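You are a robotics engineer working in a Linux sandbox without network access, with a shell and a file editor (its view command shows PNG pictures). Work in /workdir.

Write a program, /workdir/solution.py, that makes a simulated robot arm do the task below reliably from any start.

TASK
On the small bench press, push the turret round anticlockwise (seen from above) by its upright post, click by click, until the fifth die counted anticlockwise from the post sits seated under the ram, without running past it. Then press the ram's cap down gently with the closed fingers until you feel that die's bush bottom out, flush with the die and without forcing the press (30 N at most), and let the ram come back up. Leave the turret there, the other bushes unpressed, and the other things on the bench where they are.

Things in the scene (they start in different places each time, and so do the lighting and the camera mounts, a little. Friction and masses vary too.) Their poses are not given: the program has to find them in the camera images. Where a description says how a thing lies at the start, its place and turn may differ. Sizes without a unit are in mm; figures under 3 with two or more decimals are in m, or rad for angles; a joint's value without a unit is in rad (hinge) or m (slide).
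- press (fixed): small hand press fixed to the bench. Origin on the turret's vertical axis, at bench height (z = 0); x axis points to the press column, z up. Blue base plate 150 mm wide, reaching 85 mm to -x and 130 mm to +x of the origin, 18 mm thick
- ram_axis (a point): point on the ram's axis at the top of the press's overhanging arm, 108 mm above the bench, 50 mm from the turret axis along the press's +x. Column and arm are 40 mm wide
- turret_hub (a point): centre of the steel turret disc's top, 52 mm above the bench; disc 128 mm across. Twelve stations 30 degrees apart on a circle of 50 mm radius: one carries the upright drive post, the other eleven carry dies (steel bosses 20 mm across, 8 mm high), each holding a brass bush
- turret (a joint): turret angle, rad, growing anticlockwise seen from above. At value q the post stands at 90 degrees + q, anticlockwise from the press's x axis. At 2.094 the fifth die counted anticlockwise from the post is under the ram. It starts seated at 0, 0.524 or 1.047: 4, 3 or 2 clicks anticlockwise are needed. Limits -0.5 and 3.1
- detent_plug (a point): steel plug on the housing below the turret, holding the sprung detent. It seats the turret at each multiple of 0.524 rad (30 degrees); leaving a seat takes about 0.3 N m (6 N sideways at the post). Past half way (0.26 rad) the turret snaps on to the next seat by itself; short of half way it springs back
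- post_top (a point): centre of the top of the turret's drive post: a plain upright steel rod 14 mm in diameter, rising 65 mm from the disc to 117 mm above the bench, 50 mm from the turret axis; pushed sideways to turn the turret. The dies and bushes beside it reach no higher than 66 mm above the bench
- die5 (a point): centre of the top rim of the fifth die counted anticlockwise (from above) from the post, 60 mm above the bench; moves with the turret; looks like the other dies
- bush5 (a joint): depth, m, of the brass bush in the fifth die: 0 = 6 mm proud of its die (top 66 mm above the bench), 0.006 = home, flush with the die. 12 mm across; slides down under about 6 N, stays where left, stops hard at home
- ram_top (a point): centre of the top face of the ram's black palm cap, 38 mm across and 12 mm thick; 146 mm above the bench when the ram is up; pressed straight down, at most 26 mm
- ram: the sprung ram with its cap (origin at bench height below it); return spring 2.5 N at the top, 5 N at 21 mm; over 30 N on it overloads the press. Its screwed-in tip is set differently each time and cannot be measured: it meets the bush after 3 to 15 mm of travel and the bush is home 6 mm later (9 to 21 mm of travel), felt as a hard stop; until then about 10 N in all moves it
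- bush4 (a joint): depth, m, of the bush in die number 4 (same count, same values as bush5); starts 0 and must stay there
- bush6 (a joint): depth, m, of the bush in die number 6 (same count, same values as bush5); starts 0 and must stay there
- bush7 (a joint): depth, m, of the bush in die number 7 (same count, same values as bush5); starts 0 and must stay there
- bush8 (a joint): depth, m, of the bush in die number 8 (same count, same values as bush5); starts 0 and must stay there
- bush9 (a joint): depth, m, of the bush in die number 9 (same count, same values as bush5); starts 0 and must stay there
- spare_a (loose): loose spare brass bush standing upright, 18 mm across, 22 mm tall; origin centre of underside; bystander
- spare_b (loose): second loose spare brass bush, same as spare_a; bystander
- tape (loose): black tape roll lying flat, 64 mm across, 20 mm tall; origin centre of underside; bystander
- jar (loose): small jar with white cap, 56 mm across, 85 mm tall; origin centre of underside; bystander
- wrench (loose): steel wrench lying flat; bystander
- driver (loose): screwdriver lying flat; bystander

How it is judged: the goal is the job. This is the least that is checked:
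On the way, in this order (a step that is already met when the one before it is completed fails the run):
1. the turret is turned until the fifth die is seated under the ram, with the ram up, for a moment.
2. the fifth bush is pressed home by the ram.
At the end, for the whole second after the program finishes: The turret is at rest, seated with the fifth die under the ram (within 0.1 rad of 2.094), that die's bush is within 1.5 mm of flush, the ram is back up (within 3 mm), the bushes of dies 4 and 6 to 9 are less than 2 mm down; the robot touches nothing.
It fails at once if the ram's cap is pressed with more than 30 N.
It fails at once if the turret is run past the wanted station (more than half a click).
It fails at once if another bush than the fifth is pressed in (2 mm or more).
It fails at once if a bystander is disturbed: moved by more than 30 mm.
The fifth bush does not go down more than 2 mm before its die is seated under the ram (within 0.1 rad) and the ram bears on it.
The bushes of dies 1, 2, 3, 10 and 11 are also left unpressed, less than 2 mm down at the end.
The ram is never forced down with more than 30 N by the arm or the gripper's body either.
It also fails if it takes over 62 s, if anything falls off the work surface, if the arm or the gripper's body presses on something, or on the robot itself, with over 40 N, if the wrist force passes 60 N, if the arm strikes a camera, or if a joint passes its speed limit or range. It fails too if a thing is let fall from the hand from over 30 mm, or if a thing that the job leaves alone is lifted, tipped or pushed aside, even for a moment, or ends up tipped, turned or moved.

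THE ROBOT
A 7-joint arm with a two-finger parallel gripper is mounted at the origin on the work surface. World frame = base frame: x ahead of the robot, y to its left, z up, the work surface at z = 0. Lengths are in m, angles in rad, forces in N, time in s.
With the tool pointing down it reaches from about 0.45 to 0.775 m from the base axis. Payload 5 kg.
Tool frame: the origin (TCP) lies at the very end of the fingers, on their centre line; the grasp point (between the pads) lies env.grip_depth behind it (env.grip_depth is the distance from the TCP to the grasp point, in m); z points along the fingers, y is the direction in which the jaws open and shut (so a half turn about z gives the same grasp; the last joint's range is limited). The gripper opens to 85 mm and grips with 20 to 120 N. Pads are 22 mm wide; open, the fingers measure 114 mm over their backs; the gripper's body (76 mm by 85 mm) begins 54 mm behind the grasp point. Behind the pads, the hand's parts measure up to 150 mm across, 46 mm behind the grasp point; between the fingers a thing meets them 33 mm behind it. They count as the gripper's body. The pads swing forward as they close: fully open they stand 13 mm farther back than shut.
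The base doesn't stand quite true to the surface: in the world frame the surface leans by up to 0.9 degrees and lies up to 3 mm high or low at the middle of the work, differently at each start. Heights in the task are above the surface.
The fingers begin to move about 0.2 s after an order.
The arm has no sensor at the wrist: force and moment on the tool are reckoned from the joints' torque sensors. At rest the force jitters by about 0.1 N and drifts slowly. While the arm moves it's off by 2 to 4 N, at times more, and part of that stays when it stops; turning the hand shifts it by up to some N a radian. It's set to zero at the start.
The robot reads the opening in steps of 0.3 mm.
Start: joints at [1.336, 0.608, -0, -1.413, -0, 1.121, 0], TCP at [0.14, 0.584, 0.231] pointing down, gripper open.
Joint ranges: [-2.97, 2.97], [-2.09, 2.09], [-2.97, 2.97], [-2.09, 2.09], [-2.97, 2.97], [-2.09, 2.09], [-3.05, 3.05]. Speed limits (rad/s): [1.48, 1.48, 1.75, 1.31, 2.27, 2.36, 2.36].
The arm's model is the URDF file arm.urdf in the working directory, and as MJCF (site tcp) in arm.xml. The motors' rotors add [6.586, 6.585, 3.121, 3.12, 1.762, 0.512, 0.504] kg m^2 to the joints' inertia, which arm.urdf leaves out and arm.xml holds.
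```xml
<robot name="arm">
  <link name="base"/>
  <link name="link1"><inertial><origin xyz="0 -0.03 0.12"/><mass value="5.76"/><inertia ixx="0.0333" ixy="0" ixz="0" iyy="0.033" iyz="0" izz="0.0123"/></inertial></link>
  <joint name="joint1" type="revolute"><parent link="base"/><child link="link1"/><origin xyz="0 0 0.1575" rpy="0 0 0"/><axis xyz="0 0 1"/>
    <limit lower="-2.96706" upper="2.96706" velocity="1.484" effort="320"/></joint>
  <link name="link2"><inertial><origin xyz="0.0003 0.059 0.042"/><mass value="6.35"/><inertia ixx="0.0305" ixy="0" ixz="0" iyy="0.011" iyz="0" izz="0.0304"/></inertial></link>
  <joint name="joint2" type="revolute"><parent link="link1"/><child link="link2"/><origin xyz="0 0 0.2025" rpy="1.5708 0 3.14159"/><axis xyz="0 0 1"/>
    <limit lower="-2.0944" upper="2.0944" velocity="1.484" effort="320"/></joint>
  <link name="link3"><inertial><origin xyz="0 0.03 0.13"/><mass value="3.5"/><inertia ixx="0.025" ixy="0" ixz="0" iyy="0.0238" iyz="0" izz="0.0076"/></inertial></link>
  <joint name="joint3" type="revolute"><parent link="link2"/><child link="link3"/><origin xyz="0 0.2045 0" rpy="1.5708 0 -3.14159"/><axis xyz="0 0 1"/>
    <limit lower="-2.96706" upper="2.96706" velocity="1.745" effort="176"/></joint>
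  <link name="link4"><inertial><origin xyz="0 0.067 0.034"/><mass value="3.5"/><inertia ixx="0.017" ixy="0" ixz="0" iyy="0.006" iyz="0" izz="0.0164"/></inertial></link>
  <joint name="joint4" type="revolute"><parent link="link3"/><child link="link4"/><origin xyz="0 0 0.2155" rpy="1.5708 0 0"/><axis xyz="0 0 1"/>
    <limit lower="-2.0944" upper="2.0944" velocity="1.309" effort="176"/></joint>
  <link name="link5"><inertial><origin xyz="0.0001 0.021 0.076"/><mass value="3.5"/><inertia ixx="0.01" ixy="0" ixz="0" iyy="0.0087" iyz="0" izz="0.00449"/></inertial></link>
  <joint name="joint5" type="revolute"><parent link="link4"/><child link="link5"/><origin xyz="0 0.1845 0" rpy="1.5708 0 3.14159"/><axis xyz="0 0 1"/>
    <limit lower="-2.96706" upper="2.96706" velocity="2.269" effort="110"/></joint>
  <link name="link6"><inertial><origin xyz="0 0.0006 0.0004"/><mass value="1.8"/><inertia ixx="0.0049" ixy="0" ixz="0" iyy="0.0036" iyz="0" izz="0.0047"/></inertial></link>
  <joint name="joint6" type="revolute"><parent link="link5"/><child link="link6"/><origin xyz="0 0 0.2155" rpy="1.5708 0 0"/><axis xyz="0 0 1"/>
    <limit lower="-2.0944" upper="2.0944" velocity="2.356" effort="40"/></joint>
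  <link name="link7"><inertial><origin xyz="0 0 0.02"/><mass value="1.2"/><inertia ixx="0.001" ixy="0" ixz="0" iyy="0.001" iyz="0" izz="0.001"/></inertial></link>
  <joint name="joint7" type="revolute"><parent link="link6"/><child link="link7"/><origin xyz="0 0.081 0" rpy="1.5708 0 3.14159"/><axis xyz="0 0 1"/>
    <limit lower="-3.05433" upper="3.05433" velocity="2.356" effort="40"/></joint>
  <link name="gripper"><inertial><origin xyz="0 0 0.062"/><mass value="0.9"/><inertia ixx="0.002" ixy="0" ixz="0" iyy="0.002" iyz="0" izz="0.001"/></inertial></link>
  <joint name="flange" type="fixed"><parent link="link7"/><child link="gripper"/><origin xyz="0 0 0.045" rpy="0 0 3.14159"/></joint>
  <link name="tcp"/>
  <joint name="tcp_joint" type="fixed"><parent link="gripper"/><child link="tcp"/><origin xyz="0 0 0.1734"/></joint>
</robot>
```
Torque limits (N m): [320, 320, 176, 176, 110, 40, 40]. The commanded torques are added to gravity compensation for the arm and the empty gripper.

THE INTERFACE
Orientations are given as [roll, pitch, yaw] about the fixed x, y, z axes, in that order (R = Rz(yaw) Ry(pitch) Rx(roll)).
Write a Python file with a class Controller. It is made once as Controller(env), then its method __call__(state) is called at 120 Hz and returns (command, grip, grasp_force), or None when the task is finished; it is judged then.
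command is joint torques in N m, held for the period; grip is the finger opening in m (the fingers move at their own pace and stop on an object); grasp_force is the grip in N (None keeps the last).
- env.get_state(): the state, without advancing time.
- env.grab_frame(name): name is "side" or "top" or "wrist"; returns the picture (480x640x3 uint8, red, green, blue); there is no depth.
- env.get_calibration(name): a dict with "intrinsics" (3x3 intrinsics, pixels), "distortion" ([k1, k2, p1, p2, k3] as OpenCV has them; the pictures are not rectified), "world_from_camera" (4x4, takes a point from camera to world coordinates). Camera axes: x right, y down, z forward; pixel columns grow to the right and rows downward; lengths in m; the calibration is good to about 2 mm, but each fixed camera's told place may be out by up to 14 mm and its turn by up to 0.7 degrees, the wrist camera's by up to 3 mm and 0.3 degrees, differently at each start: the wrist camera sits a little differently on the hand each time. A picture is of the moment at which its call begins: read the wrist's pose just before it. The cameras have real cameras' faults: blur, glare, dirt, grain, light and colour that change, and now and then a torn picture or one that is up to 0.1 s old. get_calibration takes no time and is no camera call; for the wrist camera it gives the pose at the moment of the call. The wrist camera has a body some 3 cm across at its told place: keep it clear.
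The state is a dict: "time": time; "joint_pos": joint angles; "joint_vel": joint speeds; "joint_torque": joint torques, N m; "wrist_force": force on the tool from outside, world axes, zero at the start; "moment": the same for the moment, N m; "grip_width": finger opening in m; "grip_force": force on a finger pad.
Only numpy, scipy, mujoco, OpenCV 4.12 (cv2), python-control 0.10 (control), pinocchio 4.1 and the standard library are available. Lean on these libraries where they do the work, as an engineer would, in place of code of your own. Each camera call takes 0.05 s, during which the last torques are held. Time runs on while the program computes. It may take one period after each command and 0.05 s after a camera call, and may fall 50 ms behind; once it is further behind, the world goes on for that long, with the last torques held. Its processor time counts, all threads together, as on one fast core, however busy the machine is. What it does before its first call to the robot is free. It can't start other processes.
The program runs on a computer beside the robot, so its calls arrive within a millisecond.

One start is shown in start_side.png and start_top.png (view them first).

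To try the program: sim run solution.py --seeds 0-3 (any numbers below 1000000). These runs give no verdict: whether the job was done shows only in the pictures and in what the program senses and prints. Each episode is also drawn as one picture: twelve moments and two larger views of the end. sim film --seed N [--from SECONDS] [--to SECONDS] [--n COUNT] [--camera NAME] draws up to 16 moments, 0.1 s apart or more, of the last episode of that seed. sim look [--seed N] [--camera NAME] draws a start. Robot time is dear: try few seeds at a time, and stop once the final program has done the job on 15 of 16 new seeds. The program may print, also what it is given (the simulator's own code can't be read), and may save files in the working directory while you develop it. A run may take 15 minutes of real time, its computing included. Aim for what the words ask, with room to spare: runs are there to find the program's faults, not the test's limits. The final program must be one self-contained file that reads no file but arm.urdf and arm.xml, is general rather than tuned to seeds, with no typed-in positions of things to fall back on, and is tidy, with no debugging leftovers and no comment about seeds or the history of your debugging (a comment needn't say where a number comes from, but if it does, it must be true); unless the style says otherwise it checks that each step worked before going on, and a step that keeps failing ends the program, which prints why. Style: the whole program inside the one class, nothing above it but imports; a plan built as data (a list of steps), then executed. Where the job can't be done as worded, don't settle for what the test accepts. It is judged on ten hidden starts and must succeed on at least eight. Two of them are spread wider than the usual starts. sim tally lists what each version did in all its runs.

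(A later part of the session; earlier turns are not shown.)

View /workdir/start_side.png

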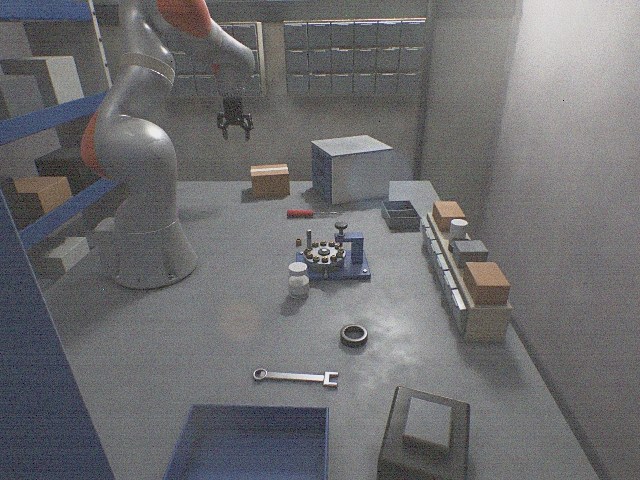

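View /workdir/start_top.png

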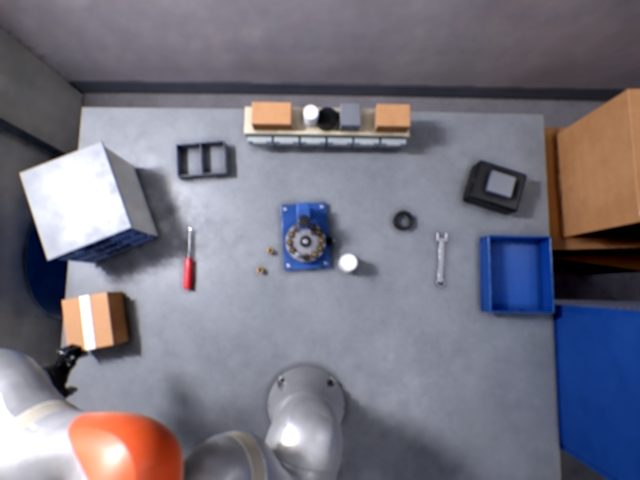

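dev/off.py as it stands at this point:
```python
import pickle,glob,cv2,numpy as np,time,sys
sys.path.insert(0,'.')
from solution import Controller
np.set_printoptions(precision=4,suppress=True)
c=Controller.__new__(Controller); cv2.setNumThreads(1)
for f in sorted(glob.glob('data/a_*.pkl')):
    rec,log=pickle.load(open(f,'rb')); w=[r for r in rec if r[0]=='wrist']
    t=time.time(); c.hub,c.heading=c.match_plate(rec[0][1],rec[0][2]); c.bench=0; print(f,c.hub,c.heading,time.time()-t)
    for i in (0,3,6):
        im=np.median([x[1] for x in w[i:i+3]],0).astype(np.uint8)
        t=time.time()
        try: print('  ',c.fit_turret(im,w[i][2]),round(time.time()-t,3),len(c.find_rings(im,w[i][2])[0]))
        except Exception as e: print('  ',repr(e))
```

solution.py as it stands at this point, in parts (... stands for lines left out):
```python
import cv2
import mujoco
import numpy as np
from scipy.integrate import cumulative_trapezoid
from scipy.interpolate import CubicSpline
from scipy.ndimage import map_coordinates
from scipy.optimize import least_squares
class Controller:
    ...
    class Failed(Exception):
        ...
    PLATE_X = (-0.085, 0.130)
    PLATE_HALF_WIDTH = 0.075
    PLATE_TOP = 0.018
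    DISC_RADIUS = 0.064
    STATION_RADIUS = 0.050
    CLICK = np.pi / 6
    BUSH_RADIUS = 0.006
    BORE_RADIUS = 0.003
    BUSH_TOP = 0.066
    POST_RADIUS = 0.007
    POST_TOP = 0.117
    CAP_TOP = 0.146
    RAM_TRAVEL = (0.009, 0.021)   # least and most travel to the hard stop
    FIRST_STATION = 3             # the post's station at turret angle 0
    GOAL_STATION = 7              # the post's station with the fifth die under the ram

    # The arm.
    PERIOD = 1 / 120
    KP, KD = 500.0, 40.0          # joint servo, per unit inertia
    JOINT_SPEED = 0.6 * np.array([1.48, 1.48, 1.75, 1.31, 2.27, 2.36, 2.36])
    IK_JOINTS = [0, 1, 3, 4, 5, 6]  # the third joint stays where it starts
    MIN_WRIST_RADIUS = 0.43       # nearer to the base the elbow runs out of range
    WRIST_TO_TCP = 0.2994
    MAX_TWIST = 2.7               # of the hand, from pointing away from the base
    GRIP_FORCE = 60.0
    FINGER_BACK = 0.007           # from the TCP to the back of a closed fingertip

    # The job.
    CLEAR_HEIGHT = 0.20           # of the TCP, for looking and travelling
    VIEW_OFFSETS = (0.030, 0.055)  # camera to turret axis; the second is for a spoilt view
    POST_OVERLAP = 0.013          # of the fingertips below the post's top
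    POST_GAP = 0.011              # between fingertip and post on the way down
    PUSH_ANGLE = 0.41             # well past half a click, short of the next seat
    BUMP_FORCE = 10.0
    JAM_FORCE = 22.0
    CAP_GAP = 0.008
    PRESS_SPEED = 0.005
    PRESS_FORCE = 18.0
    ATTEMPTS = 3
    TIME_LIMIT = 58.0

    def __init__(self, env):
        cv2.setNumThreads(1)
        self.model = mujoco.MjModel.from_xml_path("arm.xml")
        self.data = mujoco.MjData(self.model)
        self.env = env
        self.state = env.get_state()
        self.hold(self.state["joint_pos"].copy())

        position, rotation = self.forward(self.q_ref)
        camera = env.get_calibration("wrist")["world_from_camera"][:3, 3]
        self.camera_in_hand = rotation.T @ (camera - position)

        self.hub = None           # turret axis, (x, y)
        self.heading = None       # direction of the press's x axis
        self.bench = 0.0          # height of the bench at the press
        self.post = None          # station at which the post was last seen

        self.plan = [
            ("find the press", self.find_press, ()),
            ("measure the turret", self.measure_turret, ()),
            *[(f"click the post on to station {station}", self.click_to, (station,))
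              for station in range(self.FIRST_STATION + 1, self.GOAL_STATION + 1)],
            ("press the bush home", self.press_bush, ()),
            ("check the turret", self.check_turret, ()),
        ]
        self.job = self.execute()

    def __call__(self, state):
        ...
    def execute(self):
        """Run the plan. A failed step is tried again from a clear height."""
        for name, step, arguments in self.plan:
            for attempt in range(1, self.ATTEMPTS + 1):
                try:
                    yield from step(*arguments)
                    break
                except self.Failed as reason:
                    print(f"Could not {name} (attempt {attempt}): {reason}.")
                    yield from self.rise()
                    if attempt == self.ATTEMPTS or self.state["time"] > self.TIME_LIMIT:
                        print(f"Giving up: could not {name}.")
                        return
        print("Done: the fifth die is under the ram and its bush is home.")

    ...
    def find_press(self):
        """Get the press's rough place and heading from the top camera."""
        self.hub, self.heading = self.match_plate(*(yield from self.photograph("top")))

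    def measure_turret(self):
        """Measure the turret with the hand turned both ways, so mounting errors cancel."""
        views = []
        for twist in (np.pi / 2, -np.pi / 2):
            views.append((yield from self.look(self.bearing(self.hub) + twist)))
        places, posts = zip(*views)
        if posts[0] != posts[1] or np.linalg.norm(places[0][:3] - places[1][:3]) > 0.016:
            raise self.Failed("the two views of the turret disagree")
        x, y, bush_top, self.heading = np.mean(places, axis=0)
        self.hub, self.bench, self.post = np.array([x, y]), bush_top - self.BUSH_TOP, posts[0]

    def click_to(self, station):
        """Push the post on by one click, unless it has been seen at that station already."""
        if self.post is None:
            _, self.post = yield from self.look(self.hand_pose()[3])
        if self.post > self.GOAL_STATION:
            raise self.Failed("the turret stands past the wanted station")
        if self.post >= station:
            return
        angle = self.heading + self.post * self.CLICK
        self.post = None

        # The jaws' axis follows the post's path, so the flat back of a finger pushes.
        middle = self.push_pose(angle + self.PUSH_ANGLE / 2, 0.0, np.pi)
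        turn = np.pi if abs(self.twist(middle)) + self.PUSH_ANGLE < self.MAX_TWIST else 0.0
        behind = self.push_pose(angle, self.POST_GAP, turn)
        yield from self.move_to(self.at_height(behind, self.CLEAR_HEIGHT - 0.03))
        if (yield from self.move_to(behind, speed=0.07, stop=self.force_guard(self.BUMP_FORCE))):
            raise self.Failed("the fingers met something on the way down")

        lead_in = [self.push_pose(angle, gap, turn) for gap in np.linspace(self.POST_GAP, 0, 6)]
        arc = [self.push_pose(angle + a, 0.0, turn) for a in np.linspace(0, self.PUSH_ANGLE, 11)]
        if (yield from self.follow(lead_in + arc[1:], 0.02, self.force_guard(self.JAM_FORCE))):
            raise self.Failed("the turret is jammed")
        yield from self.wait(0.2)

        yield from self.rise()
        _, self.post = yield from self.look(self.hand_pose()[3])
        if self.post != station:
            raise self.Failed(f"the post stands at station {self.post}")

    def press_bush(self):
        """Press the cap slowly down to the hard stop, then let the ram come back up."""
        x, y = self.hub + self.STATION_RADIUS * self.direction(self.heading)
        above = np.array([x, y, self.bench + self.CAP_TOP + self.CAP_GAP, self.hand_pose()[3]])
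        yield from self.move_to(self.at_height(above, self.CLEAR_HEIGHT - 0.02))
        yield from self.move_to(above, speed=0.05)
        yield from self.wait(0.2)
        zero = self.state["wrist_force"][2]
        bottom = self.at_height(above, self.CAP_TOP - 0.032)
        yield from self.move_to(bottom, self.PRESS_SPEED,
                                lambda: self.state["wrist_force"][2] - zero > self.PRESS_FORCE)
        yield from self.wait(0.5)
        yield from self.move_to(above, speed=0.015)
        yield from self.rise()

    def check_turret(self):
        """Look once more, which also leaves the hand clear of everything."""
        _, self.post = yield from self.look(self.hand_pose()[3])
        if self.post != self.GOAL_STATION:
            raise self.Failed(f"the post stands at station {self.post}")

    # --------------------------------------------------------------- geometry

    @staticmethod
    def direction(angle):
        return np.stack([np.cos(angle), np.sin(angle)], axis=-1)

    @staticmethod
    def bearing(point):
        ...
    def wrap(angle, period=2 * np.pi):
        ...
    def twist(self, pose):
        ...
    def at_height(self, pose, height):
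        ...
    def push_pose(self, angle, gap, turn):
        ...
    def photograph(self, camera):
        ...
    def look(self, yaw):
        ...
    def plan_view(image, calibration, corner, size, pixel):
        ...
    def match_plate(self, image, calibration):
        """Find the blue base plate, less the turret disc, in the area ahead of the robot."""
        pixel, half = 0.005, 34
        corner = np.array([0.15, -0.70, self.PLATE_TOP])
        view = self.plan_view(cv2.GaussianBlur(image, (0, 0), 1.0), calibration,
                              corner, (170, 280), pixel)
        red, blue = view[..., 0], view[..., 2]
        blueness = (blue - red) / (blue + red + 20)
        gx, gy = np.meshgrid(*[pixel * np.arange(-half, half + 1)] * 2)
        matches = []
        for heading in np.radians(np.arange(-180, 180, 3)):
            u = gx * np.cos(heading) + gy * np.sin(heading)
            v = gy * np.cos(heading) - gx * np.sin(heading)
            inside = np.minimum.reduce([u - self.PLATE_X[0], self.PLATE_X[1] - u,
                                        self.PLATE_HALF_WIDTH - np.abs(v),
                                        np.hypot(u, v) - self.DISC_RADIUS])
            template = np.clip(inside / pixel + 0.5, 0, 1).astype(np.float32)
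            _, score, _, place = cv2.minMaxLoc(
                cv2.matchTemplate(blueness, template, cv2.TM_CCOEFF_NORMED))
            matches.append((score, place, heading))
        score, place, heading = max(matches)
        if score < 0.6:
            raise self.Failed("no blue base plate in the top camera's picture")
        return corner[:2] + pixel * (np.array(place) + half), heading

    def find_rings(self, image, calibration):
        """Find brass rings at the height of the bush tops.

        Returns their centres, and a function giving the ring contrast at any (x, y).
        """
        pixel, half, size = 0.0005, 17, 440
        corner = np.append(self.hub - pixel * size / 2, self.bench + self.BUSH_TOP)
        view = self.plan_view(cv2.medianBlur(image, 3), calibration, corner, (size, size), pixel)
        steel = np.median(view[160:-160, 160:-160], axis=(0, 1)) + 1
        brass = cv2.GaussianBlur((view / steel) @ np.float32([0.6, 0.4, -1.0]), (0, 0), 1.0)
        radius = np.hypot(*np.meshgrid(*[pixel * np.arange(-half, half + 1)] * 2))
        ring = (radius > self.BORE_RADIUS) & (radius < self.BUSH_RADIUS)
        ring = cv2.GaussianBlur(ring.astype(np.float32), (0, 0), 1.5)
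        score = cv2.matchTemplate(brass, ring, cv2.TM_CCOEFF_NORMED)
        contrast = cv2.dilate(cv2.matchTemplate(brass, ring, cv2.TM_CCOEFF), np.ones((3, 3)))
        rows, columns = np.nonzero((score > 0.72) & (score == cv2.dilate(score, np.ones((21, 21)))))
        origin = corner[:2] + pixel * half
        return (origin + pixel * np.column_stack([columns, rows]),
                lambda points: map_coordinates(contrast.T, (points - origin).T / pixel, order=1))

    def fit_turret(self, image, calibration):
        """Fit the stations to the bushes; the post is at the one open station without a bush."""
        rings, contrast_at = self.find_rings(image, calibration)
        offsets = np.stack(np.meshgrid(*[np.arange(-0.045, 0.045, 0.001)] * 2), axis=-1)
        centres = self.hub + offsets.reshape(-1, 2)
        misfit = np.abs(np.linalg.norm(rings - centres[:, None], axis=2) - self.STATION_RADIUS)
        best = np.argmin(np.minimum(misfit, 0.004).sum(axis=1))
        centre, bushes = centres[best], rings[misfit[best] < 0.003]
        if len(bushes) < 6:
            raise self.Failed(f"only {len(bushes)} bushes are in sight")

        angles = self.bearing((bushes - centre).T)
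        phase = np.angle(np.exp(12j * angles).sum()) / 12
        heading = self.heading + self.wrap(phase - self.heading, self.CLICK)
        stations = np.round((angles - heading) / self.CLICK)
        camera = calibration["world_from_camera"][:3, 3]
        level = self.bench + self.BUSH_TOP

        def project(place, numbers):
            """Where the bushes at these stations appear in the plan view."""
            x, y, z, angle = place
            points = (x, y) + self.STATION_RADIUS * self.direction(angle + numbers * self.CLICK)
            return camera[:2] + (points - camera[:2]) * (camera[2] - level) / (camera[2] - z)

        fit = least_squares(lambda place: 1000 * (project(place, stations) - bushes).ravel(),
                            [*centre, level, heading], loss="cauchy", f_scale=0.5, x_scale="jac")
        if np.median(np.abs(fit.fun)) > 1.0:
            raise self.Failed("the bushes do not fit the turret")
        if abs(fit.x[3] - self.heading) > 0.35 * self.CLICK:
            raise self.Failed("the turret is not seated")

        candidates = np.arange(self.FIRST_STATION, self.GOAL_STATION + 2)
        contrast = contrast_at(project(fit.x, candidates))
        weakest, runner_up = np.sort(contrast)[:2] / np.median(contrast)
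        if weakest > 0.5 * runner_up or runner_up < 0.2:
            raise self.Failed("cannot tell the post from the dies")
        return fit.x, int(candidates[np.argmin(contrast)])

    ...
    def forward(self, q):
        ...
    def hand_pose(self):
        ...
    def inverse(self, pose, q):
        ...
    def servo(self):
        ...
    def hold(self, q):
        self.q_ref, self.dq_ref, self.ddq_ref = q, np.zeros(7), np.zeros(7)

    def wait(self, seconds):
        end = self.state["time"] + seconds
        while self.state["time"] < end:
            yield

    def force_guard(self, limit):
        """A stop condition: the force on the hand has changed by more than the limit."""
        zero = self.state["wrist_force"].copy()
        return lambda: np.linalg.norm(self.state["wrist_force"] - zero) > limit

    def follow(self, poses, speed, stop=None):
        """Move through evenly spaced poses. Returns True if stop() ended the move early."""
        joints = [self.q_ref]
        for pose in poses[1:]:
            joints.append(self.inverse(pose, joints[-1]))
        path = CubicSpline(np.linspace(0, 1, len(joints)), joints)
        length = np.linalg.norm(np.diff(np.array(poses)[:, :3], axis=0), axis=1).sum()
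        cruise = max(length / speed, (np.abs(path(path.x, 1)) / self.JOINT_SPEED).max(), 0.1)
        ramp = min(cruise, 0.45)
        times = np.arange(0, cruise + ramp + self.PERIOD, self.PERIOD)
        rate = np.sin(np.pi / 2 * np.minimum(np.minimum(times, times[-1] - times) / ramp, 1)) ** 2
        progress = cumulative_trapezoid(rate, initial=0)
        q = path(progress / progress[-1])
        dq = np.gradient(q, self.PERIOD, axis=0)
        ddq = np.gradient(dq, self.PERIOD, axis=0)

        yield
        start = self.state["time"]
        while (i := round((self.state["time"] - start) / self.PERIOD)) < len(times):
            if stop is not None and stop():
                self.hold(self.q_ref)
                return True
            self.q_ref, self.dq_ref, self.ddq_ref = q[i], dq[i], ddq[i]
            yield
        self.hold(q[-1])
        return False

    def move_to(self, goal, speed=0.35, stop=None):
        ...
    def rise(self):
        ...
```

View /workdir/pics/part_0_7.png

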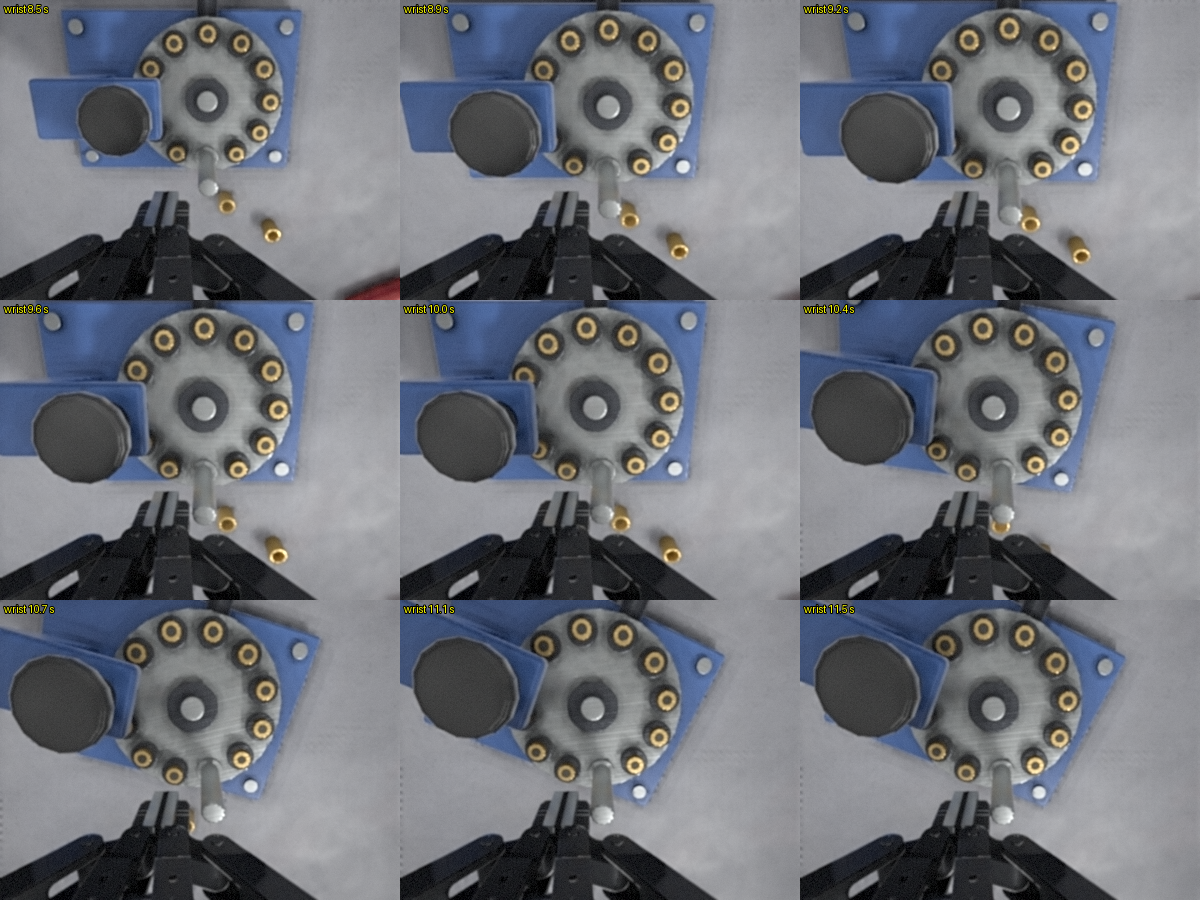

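```bash
cd /workdir; python3 - <<'E'
s=open('solution.py').read()
def rep(a,b):
    global s
    assert s.count(a)==1,a
    s=s.replace(a,b)
rep("FINGER_BACK = 0.007           # from the TCP to the back of a closed fingertip","FINGER_BACK = 0.014           # from the TCP to the back of a closed finger")
rep("POST_GAP = 0.011 ","POST_GAP = 0.008 ")
rep("PUSH_ANGLE = 0.41 ","PUSH_ANGLE = 0.43 ")
rep("    RAM_TRAVEL = (0.009, 0.021)   # least and most travel to the hard stop\n","    RAM_STROKE = 0.026\n    BUSH_STROKE = 0.006\n")
rep("""    BUMP_FORCE = 10.0
    JAM_FORCE = 22.0
    CAP_GAP = 0.008
    PRESS_SPEED = 0.005
    PRESS_FORCE = 18.0
    ATTEMPTS = 3
    TIME_LIMIT = 58.0
""","""    BUMP_FORCE = 12.0             # ends a move that should touch nothing
    JAM_FORCE = 22.0              # ends a push on the post
    CAP_GAP = 0.008               # between fingertips and cap before pressing
    PRESS_SPEED = 0.005
    PRESS_FORCE = 18.0            # well above what moves the bush, well below overload
    ATTEMPTS = 3
    LAST_RETRY_TIME = 48.0        # a later retry might not finish in the time allowed
""")
rep("self.TIME_LIMIT","self.LAST_RETRY_TIME")
rep("""last seen

""","""last seen
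        self.bush_home = False

""")
rep("""            *[(f"click""","""            ("shut the fingers", self.await_shut_fingers, ()),
            *[(f"click""")
rep('''    def click_to(self''','''    def await_shut_fingers(self):
        """The fingers are ordered shut throughout; make sure of it before using them."""
        if self.state["grip_width"] > 0.003:
            yield from self.wait(1.0)
        if self.state["grip_width"] > 0.003:
            raise self.Failed("the fingers are still open")

    def click_to(self''')
rep("np.linspace(self.POST_GAP, 0, 6)","np.linspace(self.POST_GAP, 0, 5)")
rep("self.PUSH_ANGLE, 11)","self.PUSH_ANGLE, 12)")
a=s.index('        zero = self.state["wrist_force"][2]\n'); b=s.index('    def check_turret')
s=s[:a]+'''
        bottom = self.at_height(above, self.CAP_TOP - self.RAM_STROKE)
        down = yield from self.feel(bottom, self.PRESS_SPEED, self.PRESS_FORCE)
        yield from self.wait(0.3)
        up = yield from self.feel(above, 2.5 * self.PRESS_SPEED, np.inf)
        yield from self.rise()

        # Going down, the force steps up where the ram meets the bush, one bush stroke
        # before the hard stop. Coming up, it steps down where the fingers leave the cap.
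        stop_height, stop_force = down[-1]
        if stop_force <= self.PRESS_FORCE:
            raise self.Failed("no hard stop was felt")
        self.bush_home |= self.force_step(down, stop_height + self.BUSH_STROKE) > 2.0
        if not self.bush_home:
            raise self.Failed("the bush was not felt to slide its full stroke")
        heights = self.bench + self.CAP_TOP + np.linspace(-0.004, 0.004, 17)
        if max(self.force_step(up, height) for height in heights) < 1.0:
            raise self.Failed("the ram was not felt to come back up")

'''+s[b:]
rep('''    # --------------------------------------------------------------- geometry''','''    # ------------------------------------------------------------------ touch

    def force_guard(self, limit):
        """A stop condition: the force on the hand has changed by more than the limit."""
        zero = self.state["wrist_force"].copy()
        return lambda: np.linalg.norm(self.state["wrist_force"] - zero) > limit

    def feel(self, goal, speed, limit):
        """Move until the upward force has grown by the limit. Returns rows of (height, force)."""
        zero, trace = self.state["wrist_force"][2], []

        def stop():
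            height = self.forward(self.state["joint_pos"])[0][2]
            trace.append((height, self.state["wrist_force"][2] - zero))
            return trace[-1][1] > limit

        yield from self.move_to(goal, speed, stop)
        return np.array(trace)

    @staticmethod
    def force_step(trace, height):
        """How much greater the force is just below this height than just above it."""
        below, above = (trace[np.abs(trace[:, 0] - height - side) < 0.0008, 1]
                        for side in (-0.0016, 0.0016))
        return below.mean() - above.mean() if below.size and above.size else 0.0

    # --------------------------------------------------------------- geometry''')
i=s.rindex('    def force_guard'); j=s.index('    def follow'); s=s[:i]+s[j:]
open('solution.py','w').write(s)
E
cat >> dev/tail.py <<'E'
    def force_guard(s,limit):
        z=s.state['wrist_force'].copy(); g=super().force_guard(limit)
        if not hasattr(s,'gm'): s.gm={}
        def f():
            s.gm[limit]=round(max(s.gm.get(limit,0),float(np.linalg.norm(s.state['wrist_force']-z))),1); return g()
        return f
    def feel(s,goal,speed,limit):
        tr=yield from super().feel(goal,speed,limit); top=s.bench+s.CAP_TOP
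        if limit<99:
            h=tr[-1,0]; print('guards',s.gm,'stop mm %.1f bush step %.1f plateau max %.1f'%((top-h)*1e3,s.force_step(tr,h+.006),tr[tr[:,0]>h+.0005,1].max()))
        else: print('release step, mm',max((round(float(s.force_step(tr,top+d/2e3)),1),d/2) for d in range(-8,9)))
        return tr
    def match_plate(s,*a):
        r=super().match_plate(*a); print('top',r); return r
E
cat solution.py dev/tail.py > dev/d.py
mkdir -p looks; for s in $(seq 100 123); do p=$(sim look --seed $s --camera top | sed 's/picture: //'); cp $p looks/$s.png; done
cat > dev/top.py <<'E'
import pickle,glob,cv2,numpy as np,sys
sys.path.insert(0,'.')
from solution import Controller
c=Controller.__new__(Controller)
cal=pickle.load(open(glob.glob('data/a_*')[0],'rb'))[0][0][2]
mm=cv2.minMaxLoc; S=[]
def spy(x): S.append(x); return mm(x)
cv2.minMaxLoc=spy; T=[]
for f in sorted(glob.glob('looks/*.png')):
    im=cv2.imread(f); S.clear(); h,a=c.match_plate(im[...,::-1].copy(),cal); A=np.array(S); M=A.max(0); _,b,_,l=mm(M)
    pa=A.max((1,2)); k=pa.argmax(); far=np.abs((np.arange(120)-k+60)%120-60)>=5
    cv2.circle(M,l,25,0,-1); print(f,h.round(3),round(np.degrees(a)),'score %.2f elsewhere %.2f other heading %.2f'%(b,M.max(),pa[far].max()))
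    T.append(im[120:340,160:480])
cv2.imwrite('m.png',np.vstack([np.hstack(T[i:i+6]) for i in range(0,24,6)]))
E
python3 dev/top.py
```

View /workdir/m.png

```text
looks/100.png [ 0.685 -0.07 ] -33 score 0.84 elsewhere 0.53 other heading 0.75
looks/101.png [ 0.625 -0.06 ] 24 score 0.84 elsewhere 0.56 other heading 0.75
looks/102.png [0.47 0.1 ] -12 score 0.89 elsewhere 0.64 other heading 0.78
looks/103.png [ 0.515 -0.155] 18 score 0.88 elsewhere 0.63 other heading 0.78
looks/104.png [0.605 0.06 ] -3 score 0.86 elsewhere 0.58 other heading 0.75
looks/105.png [0.62 0.06] 3 score 0.85 elsewhere 0.55 other heading 0.75
looks/106.png [ 0.665 -0.055] -9 score 0.85 elsewhere 0.51 other heading 0.77
looks/107.png [0.615 0.12 ] 24 score 0.87 elsewhere 0.54 other heading 0.78
looks/108.png [0.555 0.11 ] 21 score 0.83 elsewhere 0.58 other heading 0.74
looks/109.png [ 0.585 -0.015] 0 score 0.88 elsewhere 0.58 other heading 0.77
looks/110.png [ 0.585 -0.06 ] 0 score 0.89 elsewhere 0.59 other heading 0.77
looks/111.png [ 0.455 -0.17 ] -6 score 0.88 elsewhere 0.62 other heading 0.77
looks/112.png [0.615 0.02 ] -24 score 0.86 elsewhere 0.58 other heading 0.78
looks/113.png [ 0.635 -0.04 ] 39 score 0.87 elsewhere 0.55 other heading 0.77
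looks/114.png [ 0.605 -0.22 ] 12 score 0.83 elsewhere 0.59 other heading 0.77
looks/115.png [ 0.505 -0.04 ] 9 score 0.84 elsewhere 0.61 other heading 0.73
looks/116.png [0.795 0.485] 90 score 0.98 elsewhere 0.67 other heading 0.97
looks/117.png [ 0.54 -0.04] -21 score 0.87 elsewhere 0.60 other heading 0.77
looks/118.png [0.615 0.19 ] -21 score 0.83 elsewhere 0.55 other heading 0.74
looks/119.png [0.645 0.055] -24 score 0.84 elsewhere 0.60 other heading 0.77
looks/120.png [ 0.52  -0.135] -3 score 0.87 elsewhere 0.62 other heading 0.78
looks/121.png [0.485 0.055] 9 score 0.88 elsewhere 0.60 other heading 0.77
looks/122.png [ 0.58  -0.135] -15 score 0.89 elsewhere 0.61 other heading 0.80
looks/123.png [ 0.545 -0.035] 6 score 0.82 elsewhere 0.61 other heading 0.73
```

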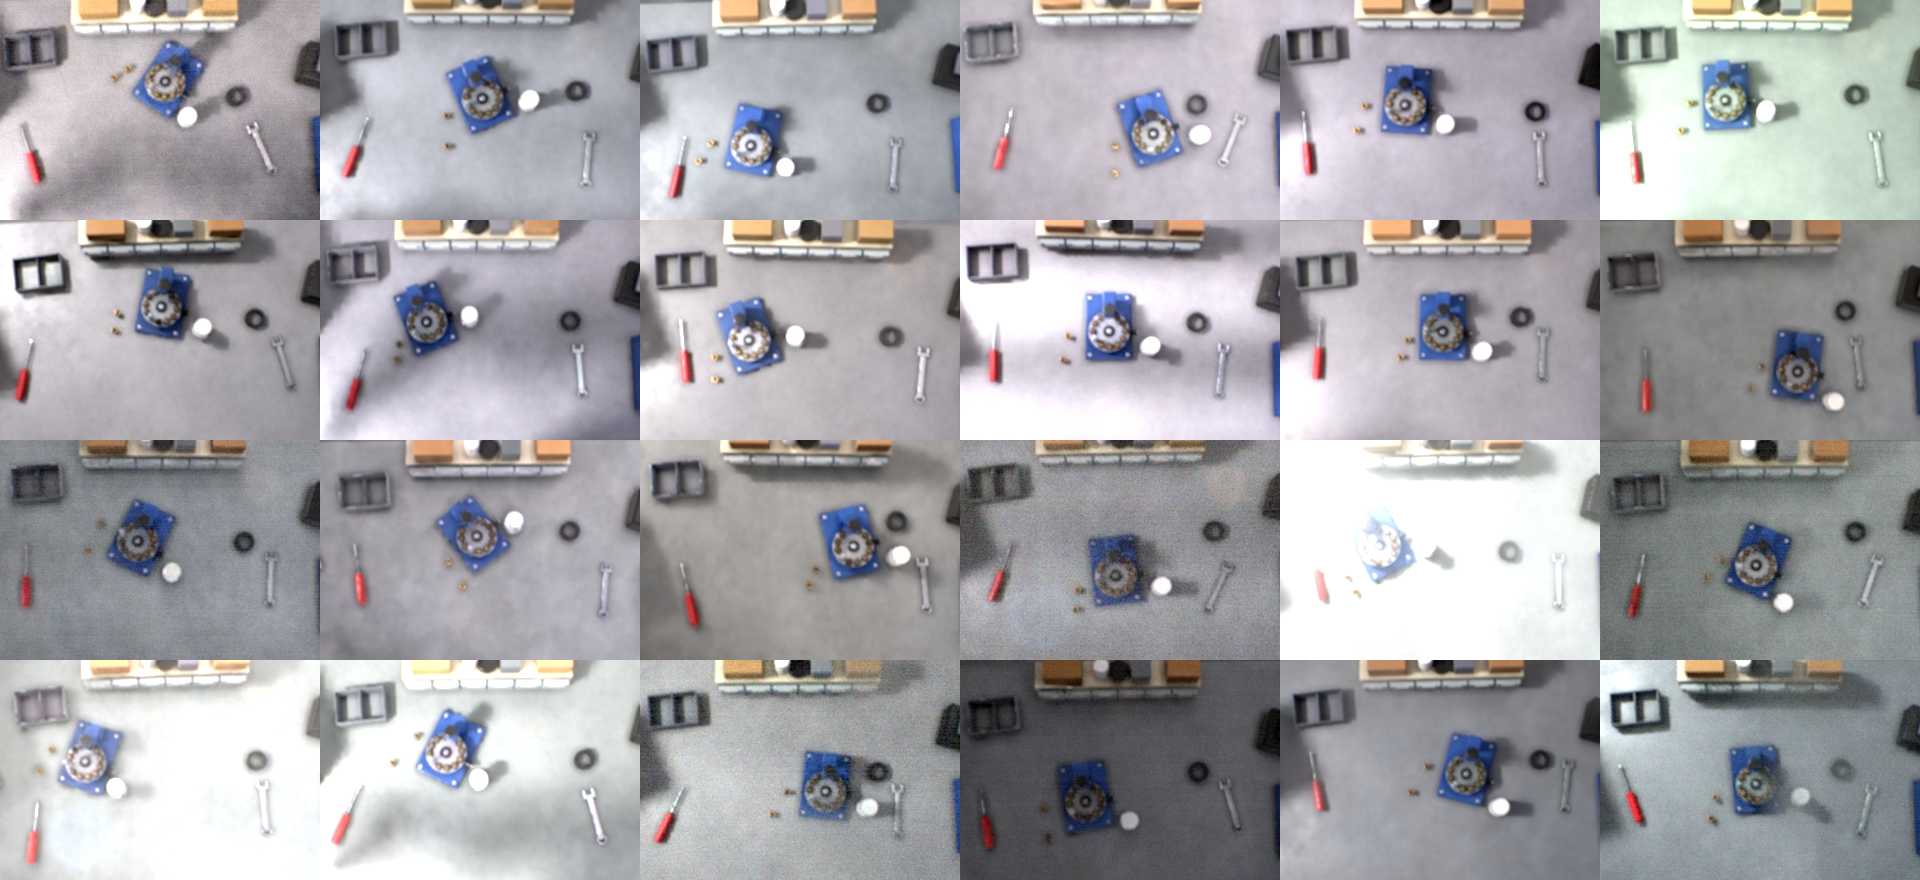

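```bash
cd /workdir; mkdir -p wl; for s in $(seq 100 147); do p=$(sim look --seed $s --camera wrist | sed 's/picture: //'); cp $p wl/$s.png; done
python3 -c "
import cv2,numpy as np
T=[]
for s in range(100,148):
    i=cv2.resize(cv2.imread(f'wl/{s}.png'),(240,180),interpolation=cv2.INTER_NEAREST); cv2.putText(i,str(s),(5,20),0,.6,(0,0,255),2); T.append(i)
cv2.imwrite('m.png',np.vstack([np.hstack(T[i:i+8]) for i in range(0,48,8)]))"
```

View /workdir/m.png

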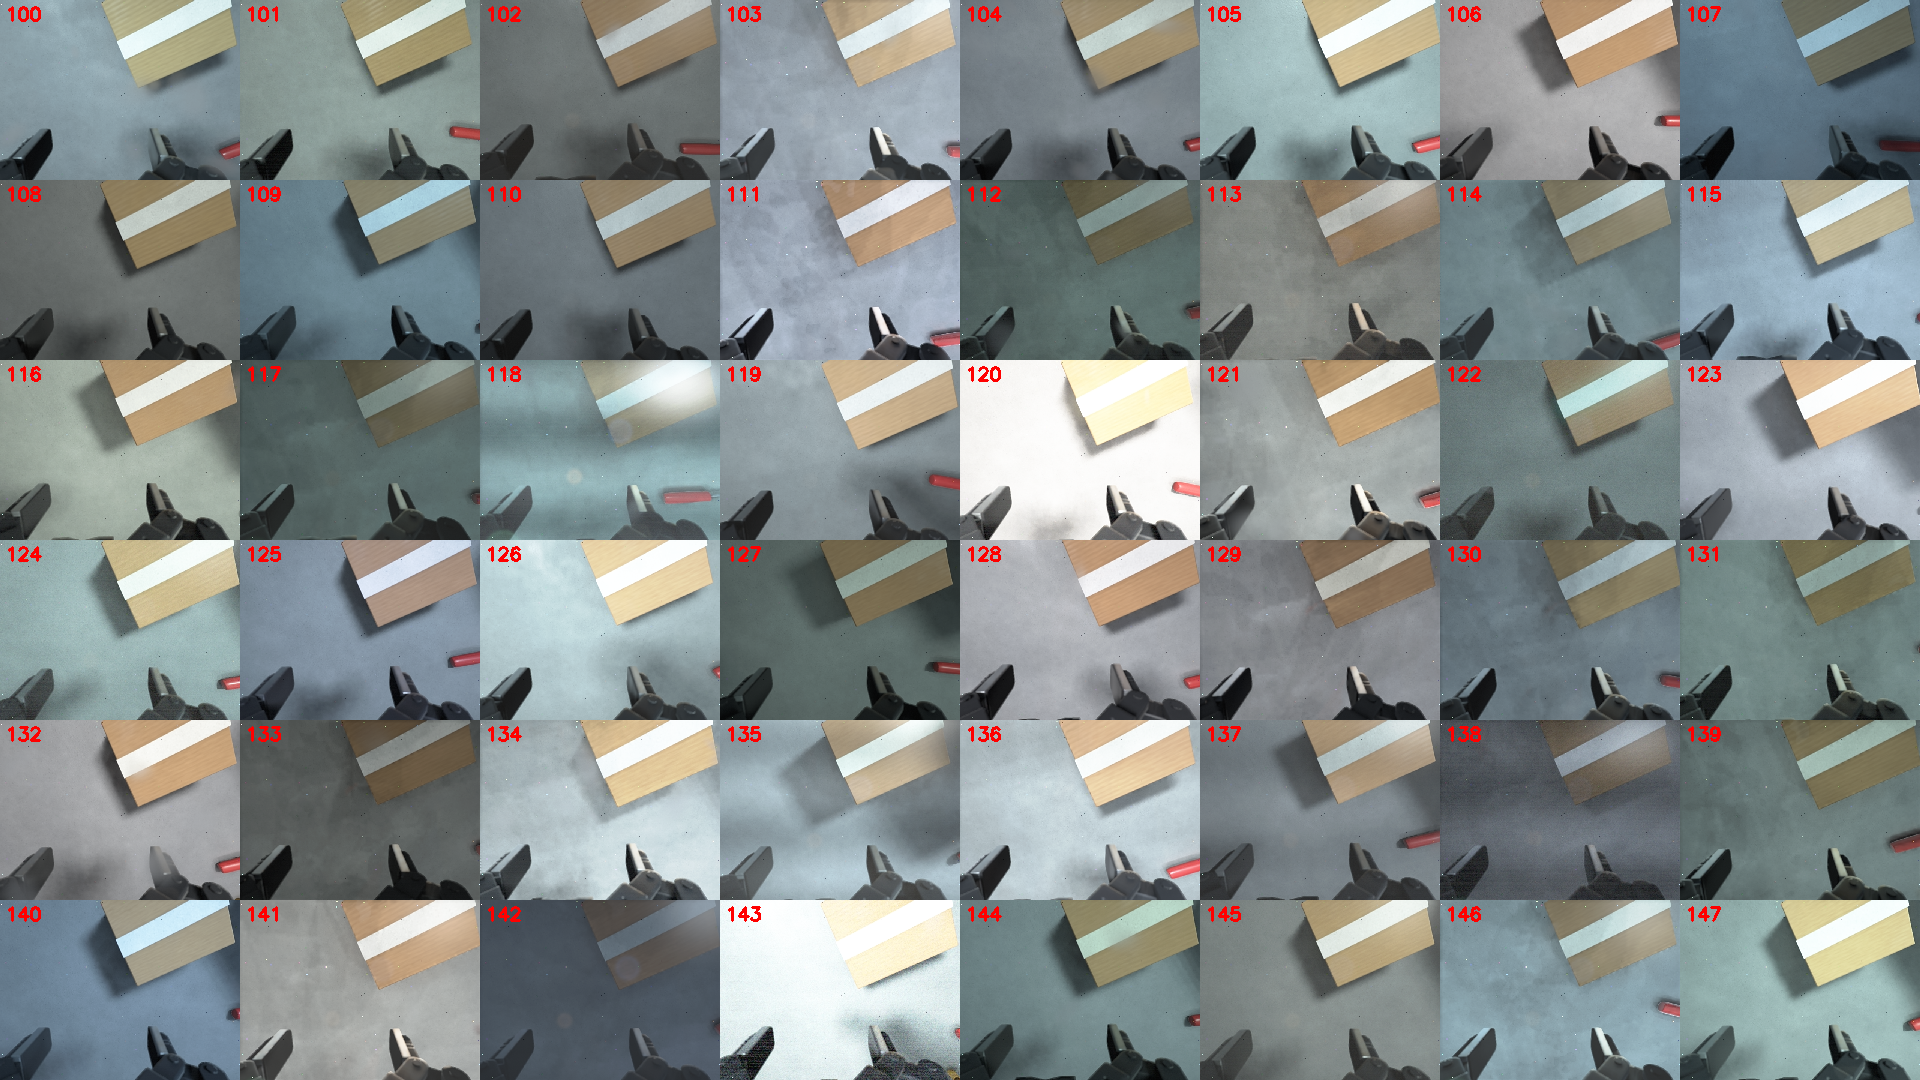

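```bash
cd /workdir; python3 - <<'E'
s=open('solution.py').read()
def rep(a,b):
    global s
    assert s.count(a)==1,a
    s=s.replace(a,b)
rep("    CAP_TOP = 0.146\n","    CAP_RADIUS = 0.019\n    CAP_TOP = 0.146\n")
rep('''    def match_plate(''','''    @staticmethod
    def correlate(image, template, noise_floor):
        """Normalised correlation. The noise floor keeps blank, blown-out areas from matching."""
        dither = np.float32(noise_floor * (-1) ** np.indices(image.shape).sum(axis=0))
        return cv2.matchTemplate(image + dither, template, cv2.TM_CCOEFF_NORMED)

    def match_plate(''')
rep('''            _, score, _, place = cv2.minMaxLoc(
                cv2.matchTemplate(blueness, template, cv2.TM_CCOEFF_NORMED))''','''            _, score, _, place = cv2.minMaxLoc(self.correlate(blueness, template, 0.015))''')
rep("cv2.matchTemplate(brass, ring, cv2.TM_CCOEFF_NORMED)","self.correlate(brass, ring, 0.01)")
rep("if score < 0.6:","if score < 0.5:")
rep('''    def fit_turret(self, image, calibration):''','''    def find_cap(self, image, calibration, hub):
        """Direction from the turret axis to the ram's cap, a disc that is dark in blue light."""
        pixel, half, size = 0.001, 24, 180
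        corner = np.append(hub - pixel * size / 2, self.bench + self.CAP_TOP)
        view = self.plan_view(cv2.medianBlur(image, 3), calibration, corner, (size, size), pixel)
        radius = np.hypot(*np.meshgrid(*[pixel * np.arange(-half, half + 1)] * 2))
        score = self.correlate(view[..., 2], np.float32(radius > self.CAP_RADIUS), 2.0)
        score = cv2.dilate(score, np.ones((3, 3)))
        angles = self.heading + np.radians(np.arange(-45, 46))
        points = hub + self.STATION_RADIUS * self.direction(angles)
        scores = map_coordinates(score.T, (points - corner[:2]).T / pixel - half, order=1)
        if scores.max() < 0.4:
            raise self.Failed("the ram's cap is not in sight")
        return angles[np.argmax(scores)]

    def fit_turret(self, image, calibration):''')
rep('''        heading = self.heading + self.wrap(phase - self.heading, self.CLICK)
''','''        ram = self.heading if self.measured else self.find_cap(image, calibration, centre)
        heading = ram + self.wrap(phase - ram, self.CLICK)
''')
rep("if abs(fit.x[3] - self.heading) > 0.35 * self.CLICK:","if abs(fit.x[3] - ram) > (0.06 if self.measured else 0.17):")
rep("        self.bush_home = False\n","        self.measured = False     # whether hub, heading and bench come from the wrist camera\n        self.bush_home = False\n")
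rep("bush_top - self.BUSH_TOP, posts[0]\n","bush_top - self.BUSH_TOP, posts[0]\n        self.measured = True\n")
open('solution.py','w').write(s)
E
python3 dev/top.py | awk 'NR>=15 && NR<=20'
cat >> dev/tail.py <<'E'
    def find_cap(s,*a):
        r=super().find_cap(*a); print('cap %.3f'%r,end=' '); return r
E
cat solution.py dev/tail.py > dev/d.py
sed -i 's/c.bench=0;/c.bench=0; c.measured=False;/' dev/off.py; sed 's/        if scores.max() < 0.4/        print("cap",scores.max().round(2),angles[np.argmax(scores)].round(3),scores[abs(angles-angles[np.argmax(scores)])>.3].max().round(2),end="")\n&/' solution.py > dev/solv.py; sed -i 's/from solution/from solv/' dev/off.py; python3 dev/off.py
```

```text
looks/114.png [ 0.605 -0.22 ] 12 score 0.83 elsewhere 0.59 other heading 0.76
looks/115.png [ 0.505 -0.04 ] 9 score 0.82 elsewhere 0.60 other heading 0.72
looks/116.png [0.61  0.145] -147 score 0.62 elsewhere 0.48 other heading 0.58
looks/117.png [ 0.54 -0.04] -21 score 0.87 elsewhere 0.60 other heading 0.77
looks/118.png [0.615 0.19 ] -21 score 0.81 elsewhere 0.54 other heading 0.72
looks/119.png [0.645 0.055] -24 score 0.83 elsewhere 0.60 other heading 0.76
data/a_0.490_0.070.pkl [0.49 0.07] -0.7330382858376184 0.2790870666503906
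cap 0.81 -0.733 0.44   (array([ 0.487 ,  0.0731,  0.068 , -0.7009]), 3) 0.058 11
cap 0.78 -0.733 0.31   (array([ 0.4886,  0.0742,  0.0685, -0.7037]), 3) 0.038 9
cap 0.9 -0.733 0.19   (array([ 0.4883,  0.0718,  0.068 , -0.7041]), 3) 0.037 10
data/a_0.520_-0.040.pkl [ 0.52  -0.045] -0.3141592653589793 0.2104966640472412
cap 0.67 -0.332 0.34   (array([ 0.5022, -0.0458,  0.0635, -0.3278]), 4) 0.026 9
cap 0.72 -0.384 0.3   (array([ 0.5042, -0.0415,  0.0641, -0.3285]), 4) 0.038 11
cap 0.85 -0.367 0.31   (array([ 0.5065, -0.0478,  0.0632, -0.3291]), 4) 0.035 11
data/a_0.520_0.160.pkl [0.52 0.16] 0.6806784082777885 0.2561678886413574
cap 0.67 0.681 0.42   (array([0.512 , 0.1644, 0.0653, 0.6743]), 5) 0.034 9
cap 0.8 0.628 0.3   (array([0.5129, 0.1665, 0.0652, 0.6768]), 5) 0.029 10
cap 0.79 0.646 0.29   (array([0.5138, 0.1634, 0.0645, 0.6772]), 5) 0.031 10
data/a_0.540_0.145.pkl [0.54  0.145] -0.2617993877991494 0.2752878665924072
cap 0.6 -0.314 0.33   (array([ 0.5402,  0.1456,  0.065 , -0.2208]), 3) 0.038 11
cap 0.53 -0.262 0.3   (array([ 0.5375,  0.1451,  0.0646, -0.2245]), 3) 0.037 10
cap 0.71 -0.262 0.12   (array([ 0.5396,  0.1483,  0.0645, -0.2224]), 3) 0.039 10
data/a_0.560_0.070.pkl [0.56 0.07] -0.10471975511965978 0.3021421432495117
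cap 0.57 -0.122 0.25   (array([ 0.5631,  0.0737,  0.0691, -0.1058]), 5) 0.04 10
cap 0.71 -0.105 0.27   (array([ 0.5627,  0.0758,  0.0689, -0.1079]), 5) 0.041 11
cap 0.76 -0.105 0.24   (array([ 0.5652,  0.0741,  0.0694, -0.1052]), 5) 0.024 10
```

```bash
cd /workdir; python3 - <<'E'
s=open('solution.py').read()
def rep(a,b):
    global s
    assert s.count(a)==1,a
    s=s.replace(a,b)
rep("        score = cv2.dilate(score, np.ones((3, 3)))\n        angles = self.heading + np.radians(np.arange(-45, 46))\n","        angles = np.radians(np.arange(-180, 180))\n")
rep("if scores.max() < 0.4:","if scores.max() < 0.35:")
rep("        self.measured = False     # whether hub, heading and bench come from the wrist camera\n","")
rep("        self.measured = True\n","")
rep("        ram = self.heading if self.measured else self.find_cap(image, calibration, centre)\n",
"""        if self.heading is None:
            ram, tolerance = self.find_cap(image, calibration, centre), 0.17
        else:
            ram, tolerance = self.heading, 0.06
""")
rep("(0.06 if self.measured else 0.17)","tolerance")
rep("rough place and heading from","rough place from")
rep("self.hub, self.heading = self.match_plate","self.hub = self.match_plate")
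rep("matches.append((score, place, heading))\n        score, place, heading = max(matches)","matches.append((score, place))\n        score, place = max(matches)")
rep("(np.array(place) + half), heading","(np.array(place) + half)")
rep("np.arange(-180, 180, 3)","np.arange(-180, 180, 6)")
rep("if score < 0.5:","if score < 0.45:")
rep("0.0005, 17, 440","0.0005, 17, 520"); rep("view[160:-160, 160:-160]","view[200:-200, 200:-200]")
rep("np.arange(-0.045, 0.045, 0.001)","np.arange(-0.06, 0.06, 0.001)")
a=s.index("        views = []"); b=s.index("    def await_shut")
s=s[:a]+'''        first, post = yield from self.look(self.bearing(self.hub) + np.pi / 2)
        self.hub = first[:2]
        second, post_again = yield from self.look(self.bearing(self.hub) - np.pi / 2)
        change = np.append(second[:3] - first[:3], self.wrap(second[3] - first[3]))
        if post != post_again or np.linalg.norm(change[:3]) > 0.016 or abs(change[3]) > 0.06:
            raise self.Failed("the two views of the turret disagree")
        x, y, bush_top, self.heading = first + change / 2
        self.hub, self.bench, self.post = np.array([x, y]), bush_top - self.BUSH_TOP, post

'''+s[b:]
open('solution.py','w').write(s)
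E
cat solution.py dev/tail.py > dev/d.py
sed -i 's/c.measured=False;/c.heading=None;/; s/c.hub,c.heading=/c.hub=/' dev/off.py; sed 's/        if scores.max() < 0.35/        print("cap",scores.max().round(2),angles[np.argmax(scores)].round(3),scores[abs(angles-angles[np.argmax(scores)])>.3].max().round(2),end="")\n&/' solution.py > dev/solv.py; python3 dev/off.py && sim run dev/d.py --seeds 116
```

```text
data/a_0.490_0.070.pkl [0.49 0.07] None 0.1080167293548584
cap 0.77 -0.733 0.51   (array([ 0.487 ,  0.0731,  0.068 , -0.7009]), 3) 0.049 11
cap 0.73 -0.733 0.46   (array([ 0.4886,  0.0742,  0.0685, -0.7037]), 3) 0.051 10
cap 0.89 -0.733 0.3   (array([ 0.4883,  0.0718,  0.068 , -0.7041]), 3) 0.048 11
data/a_0.520_-0.040.pkl [ 0.52  -0.045] None 0.14030766487121582
cap 0.66 -0.349 0.38   (array([ 0.5022, -0.0458,  0.0635, -0.3278]), 4) 0.048 9
cap 0.71 -0.367 0.34   (array([ 0.5042, -0.0415,  0.0641, -0.3285]), 4) 0.052 11
cap 0.83 -0.349 0.44   (array([ 0.5065, -0.0478,  0.0632, -0.3291]), 4) 0.049 11
data/a_0.520_0.160.pkl [0.52 0.16] None 0.13967037200927734
cap 0.62 0.681 0.44   (array([0.512 , 0.1644, 0.0653, 0.6743]), 5) 0.049 9
cap 0.79 0.646 0.45   (array([0.5129, 0.1665, 0.0652, 0.6768]), 5) 0.048 10
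cap 0.78 0.681 0.33   (array([0.5138, 0.1634, 0.0645, 0.6772]), 5) 0.047 10
data/a_0.540_0.145.pkl [0.54  0.145] None 0.13296270370483398
cap 0.6 -0.297 0.34   (array([ 0.5402,  0.1456,  0.065 , -0.2208]), 3) 0.049 11
cap 0.51 -0.244 0.39   (array([ 0.5375,  0.1451,  0.0646, -0.2245]), 3) 0.05 10
cap 0.67 -0.227 0.36   (array([ 0.5396,  0.1483,  0.0645, -0.2224]), 3) 0.049 11
data/a_0.560_0.070.pkl [0.56 0.07] None 0.13631129264831543
cap 0.5 -0.14 0.45   (array([ 0.5631,  0.0737,  0.0691, -0.1058]), 5) 0.05 10
cap 0.68 -0.122 0.26   (array([ 0.5627,  0.0758,  0.0689, -0.1079]), 5) 0.049 12
cap 0.7 -0.122 0.37   (array([ 0.5652,  0.0741,  0.0694, -0.1052]), 5) 0.053 11
seed 116: ran (22.97 s, 0.07 s of it while the program computed)
  peaks (forces smoothed over 0.04 s; joint_speed as a share of its limit): {'wrist_N': 7.3, 'joint_speed': 0.6}
  printed:
    top [0.565 0.15 ]
    cap 0.489 3.4 (array([0.5722, 0.139 , 0.0668, 0.4854]), 4)
    cap -2.286   view failed cannot tell the post from the dies
    cap -2.339   view failed the turret is not seated
    Could not measure the turret (attempt 1): the turret is not seated.
    cap 0.489 10.6 (array([0.5722, 0.1391, 0.0675, 0.4841]), 4)
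    cap -2.286   view failed cannot tell the post from the dies
    cap -2.339   view failed the turret is not seated
    Could not measure the turret (attempt 2): the turret is not seated.
    cap 0.489 17.7 (array([0.5723, 0.1392, 0.0675, 0.4841]), 4)
    cap -2.286   view failed cannot tell the post from the dies
    cap -2.339   view failed the turret is not seated
    Could not measure the turret (attempt 3): the turret is not seated.
    Giving up: could not measure the turret.
seed 116 drawn, picture: /workdir/pics/film_14_116.png
1 run
```

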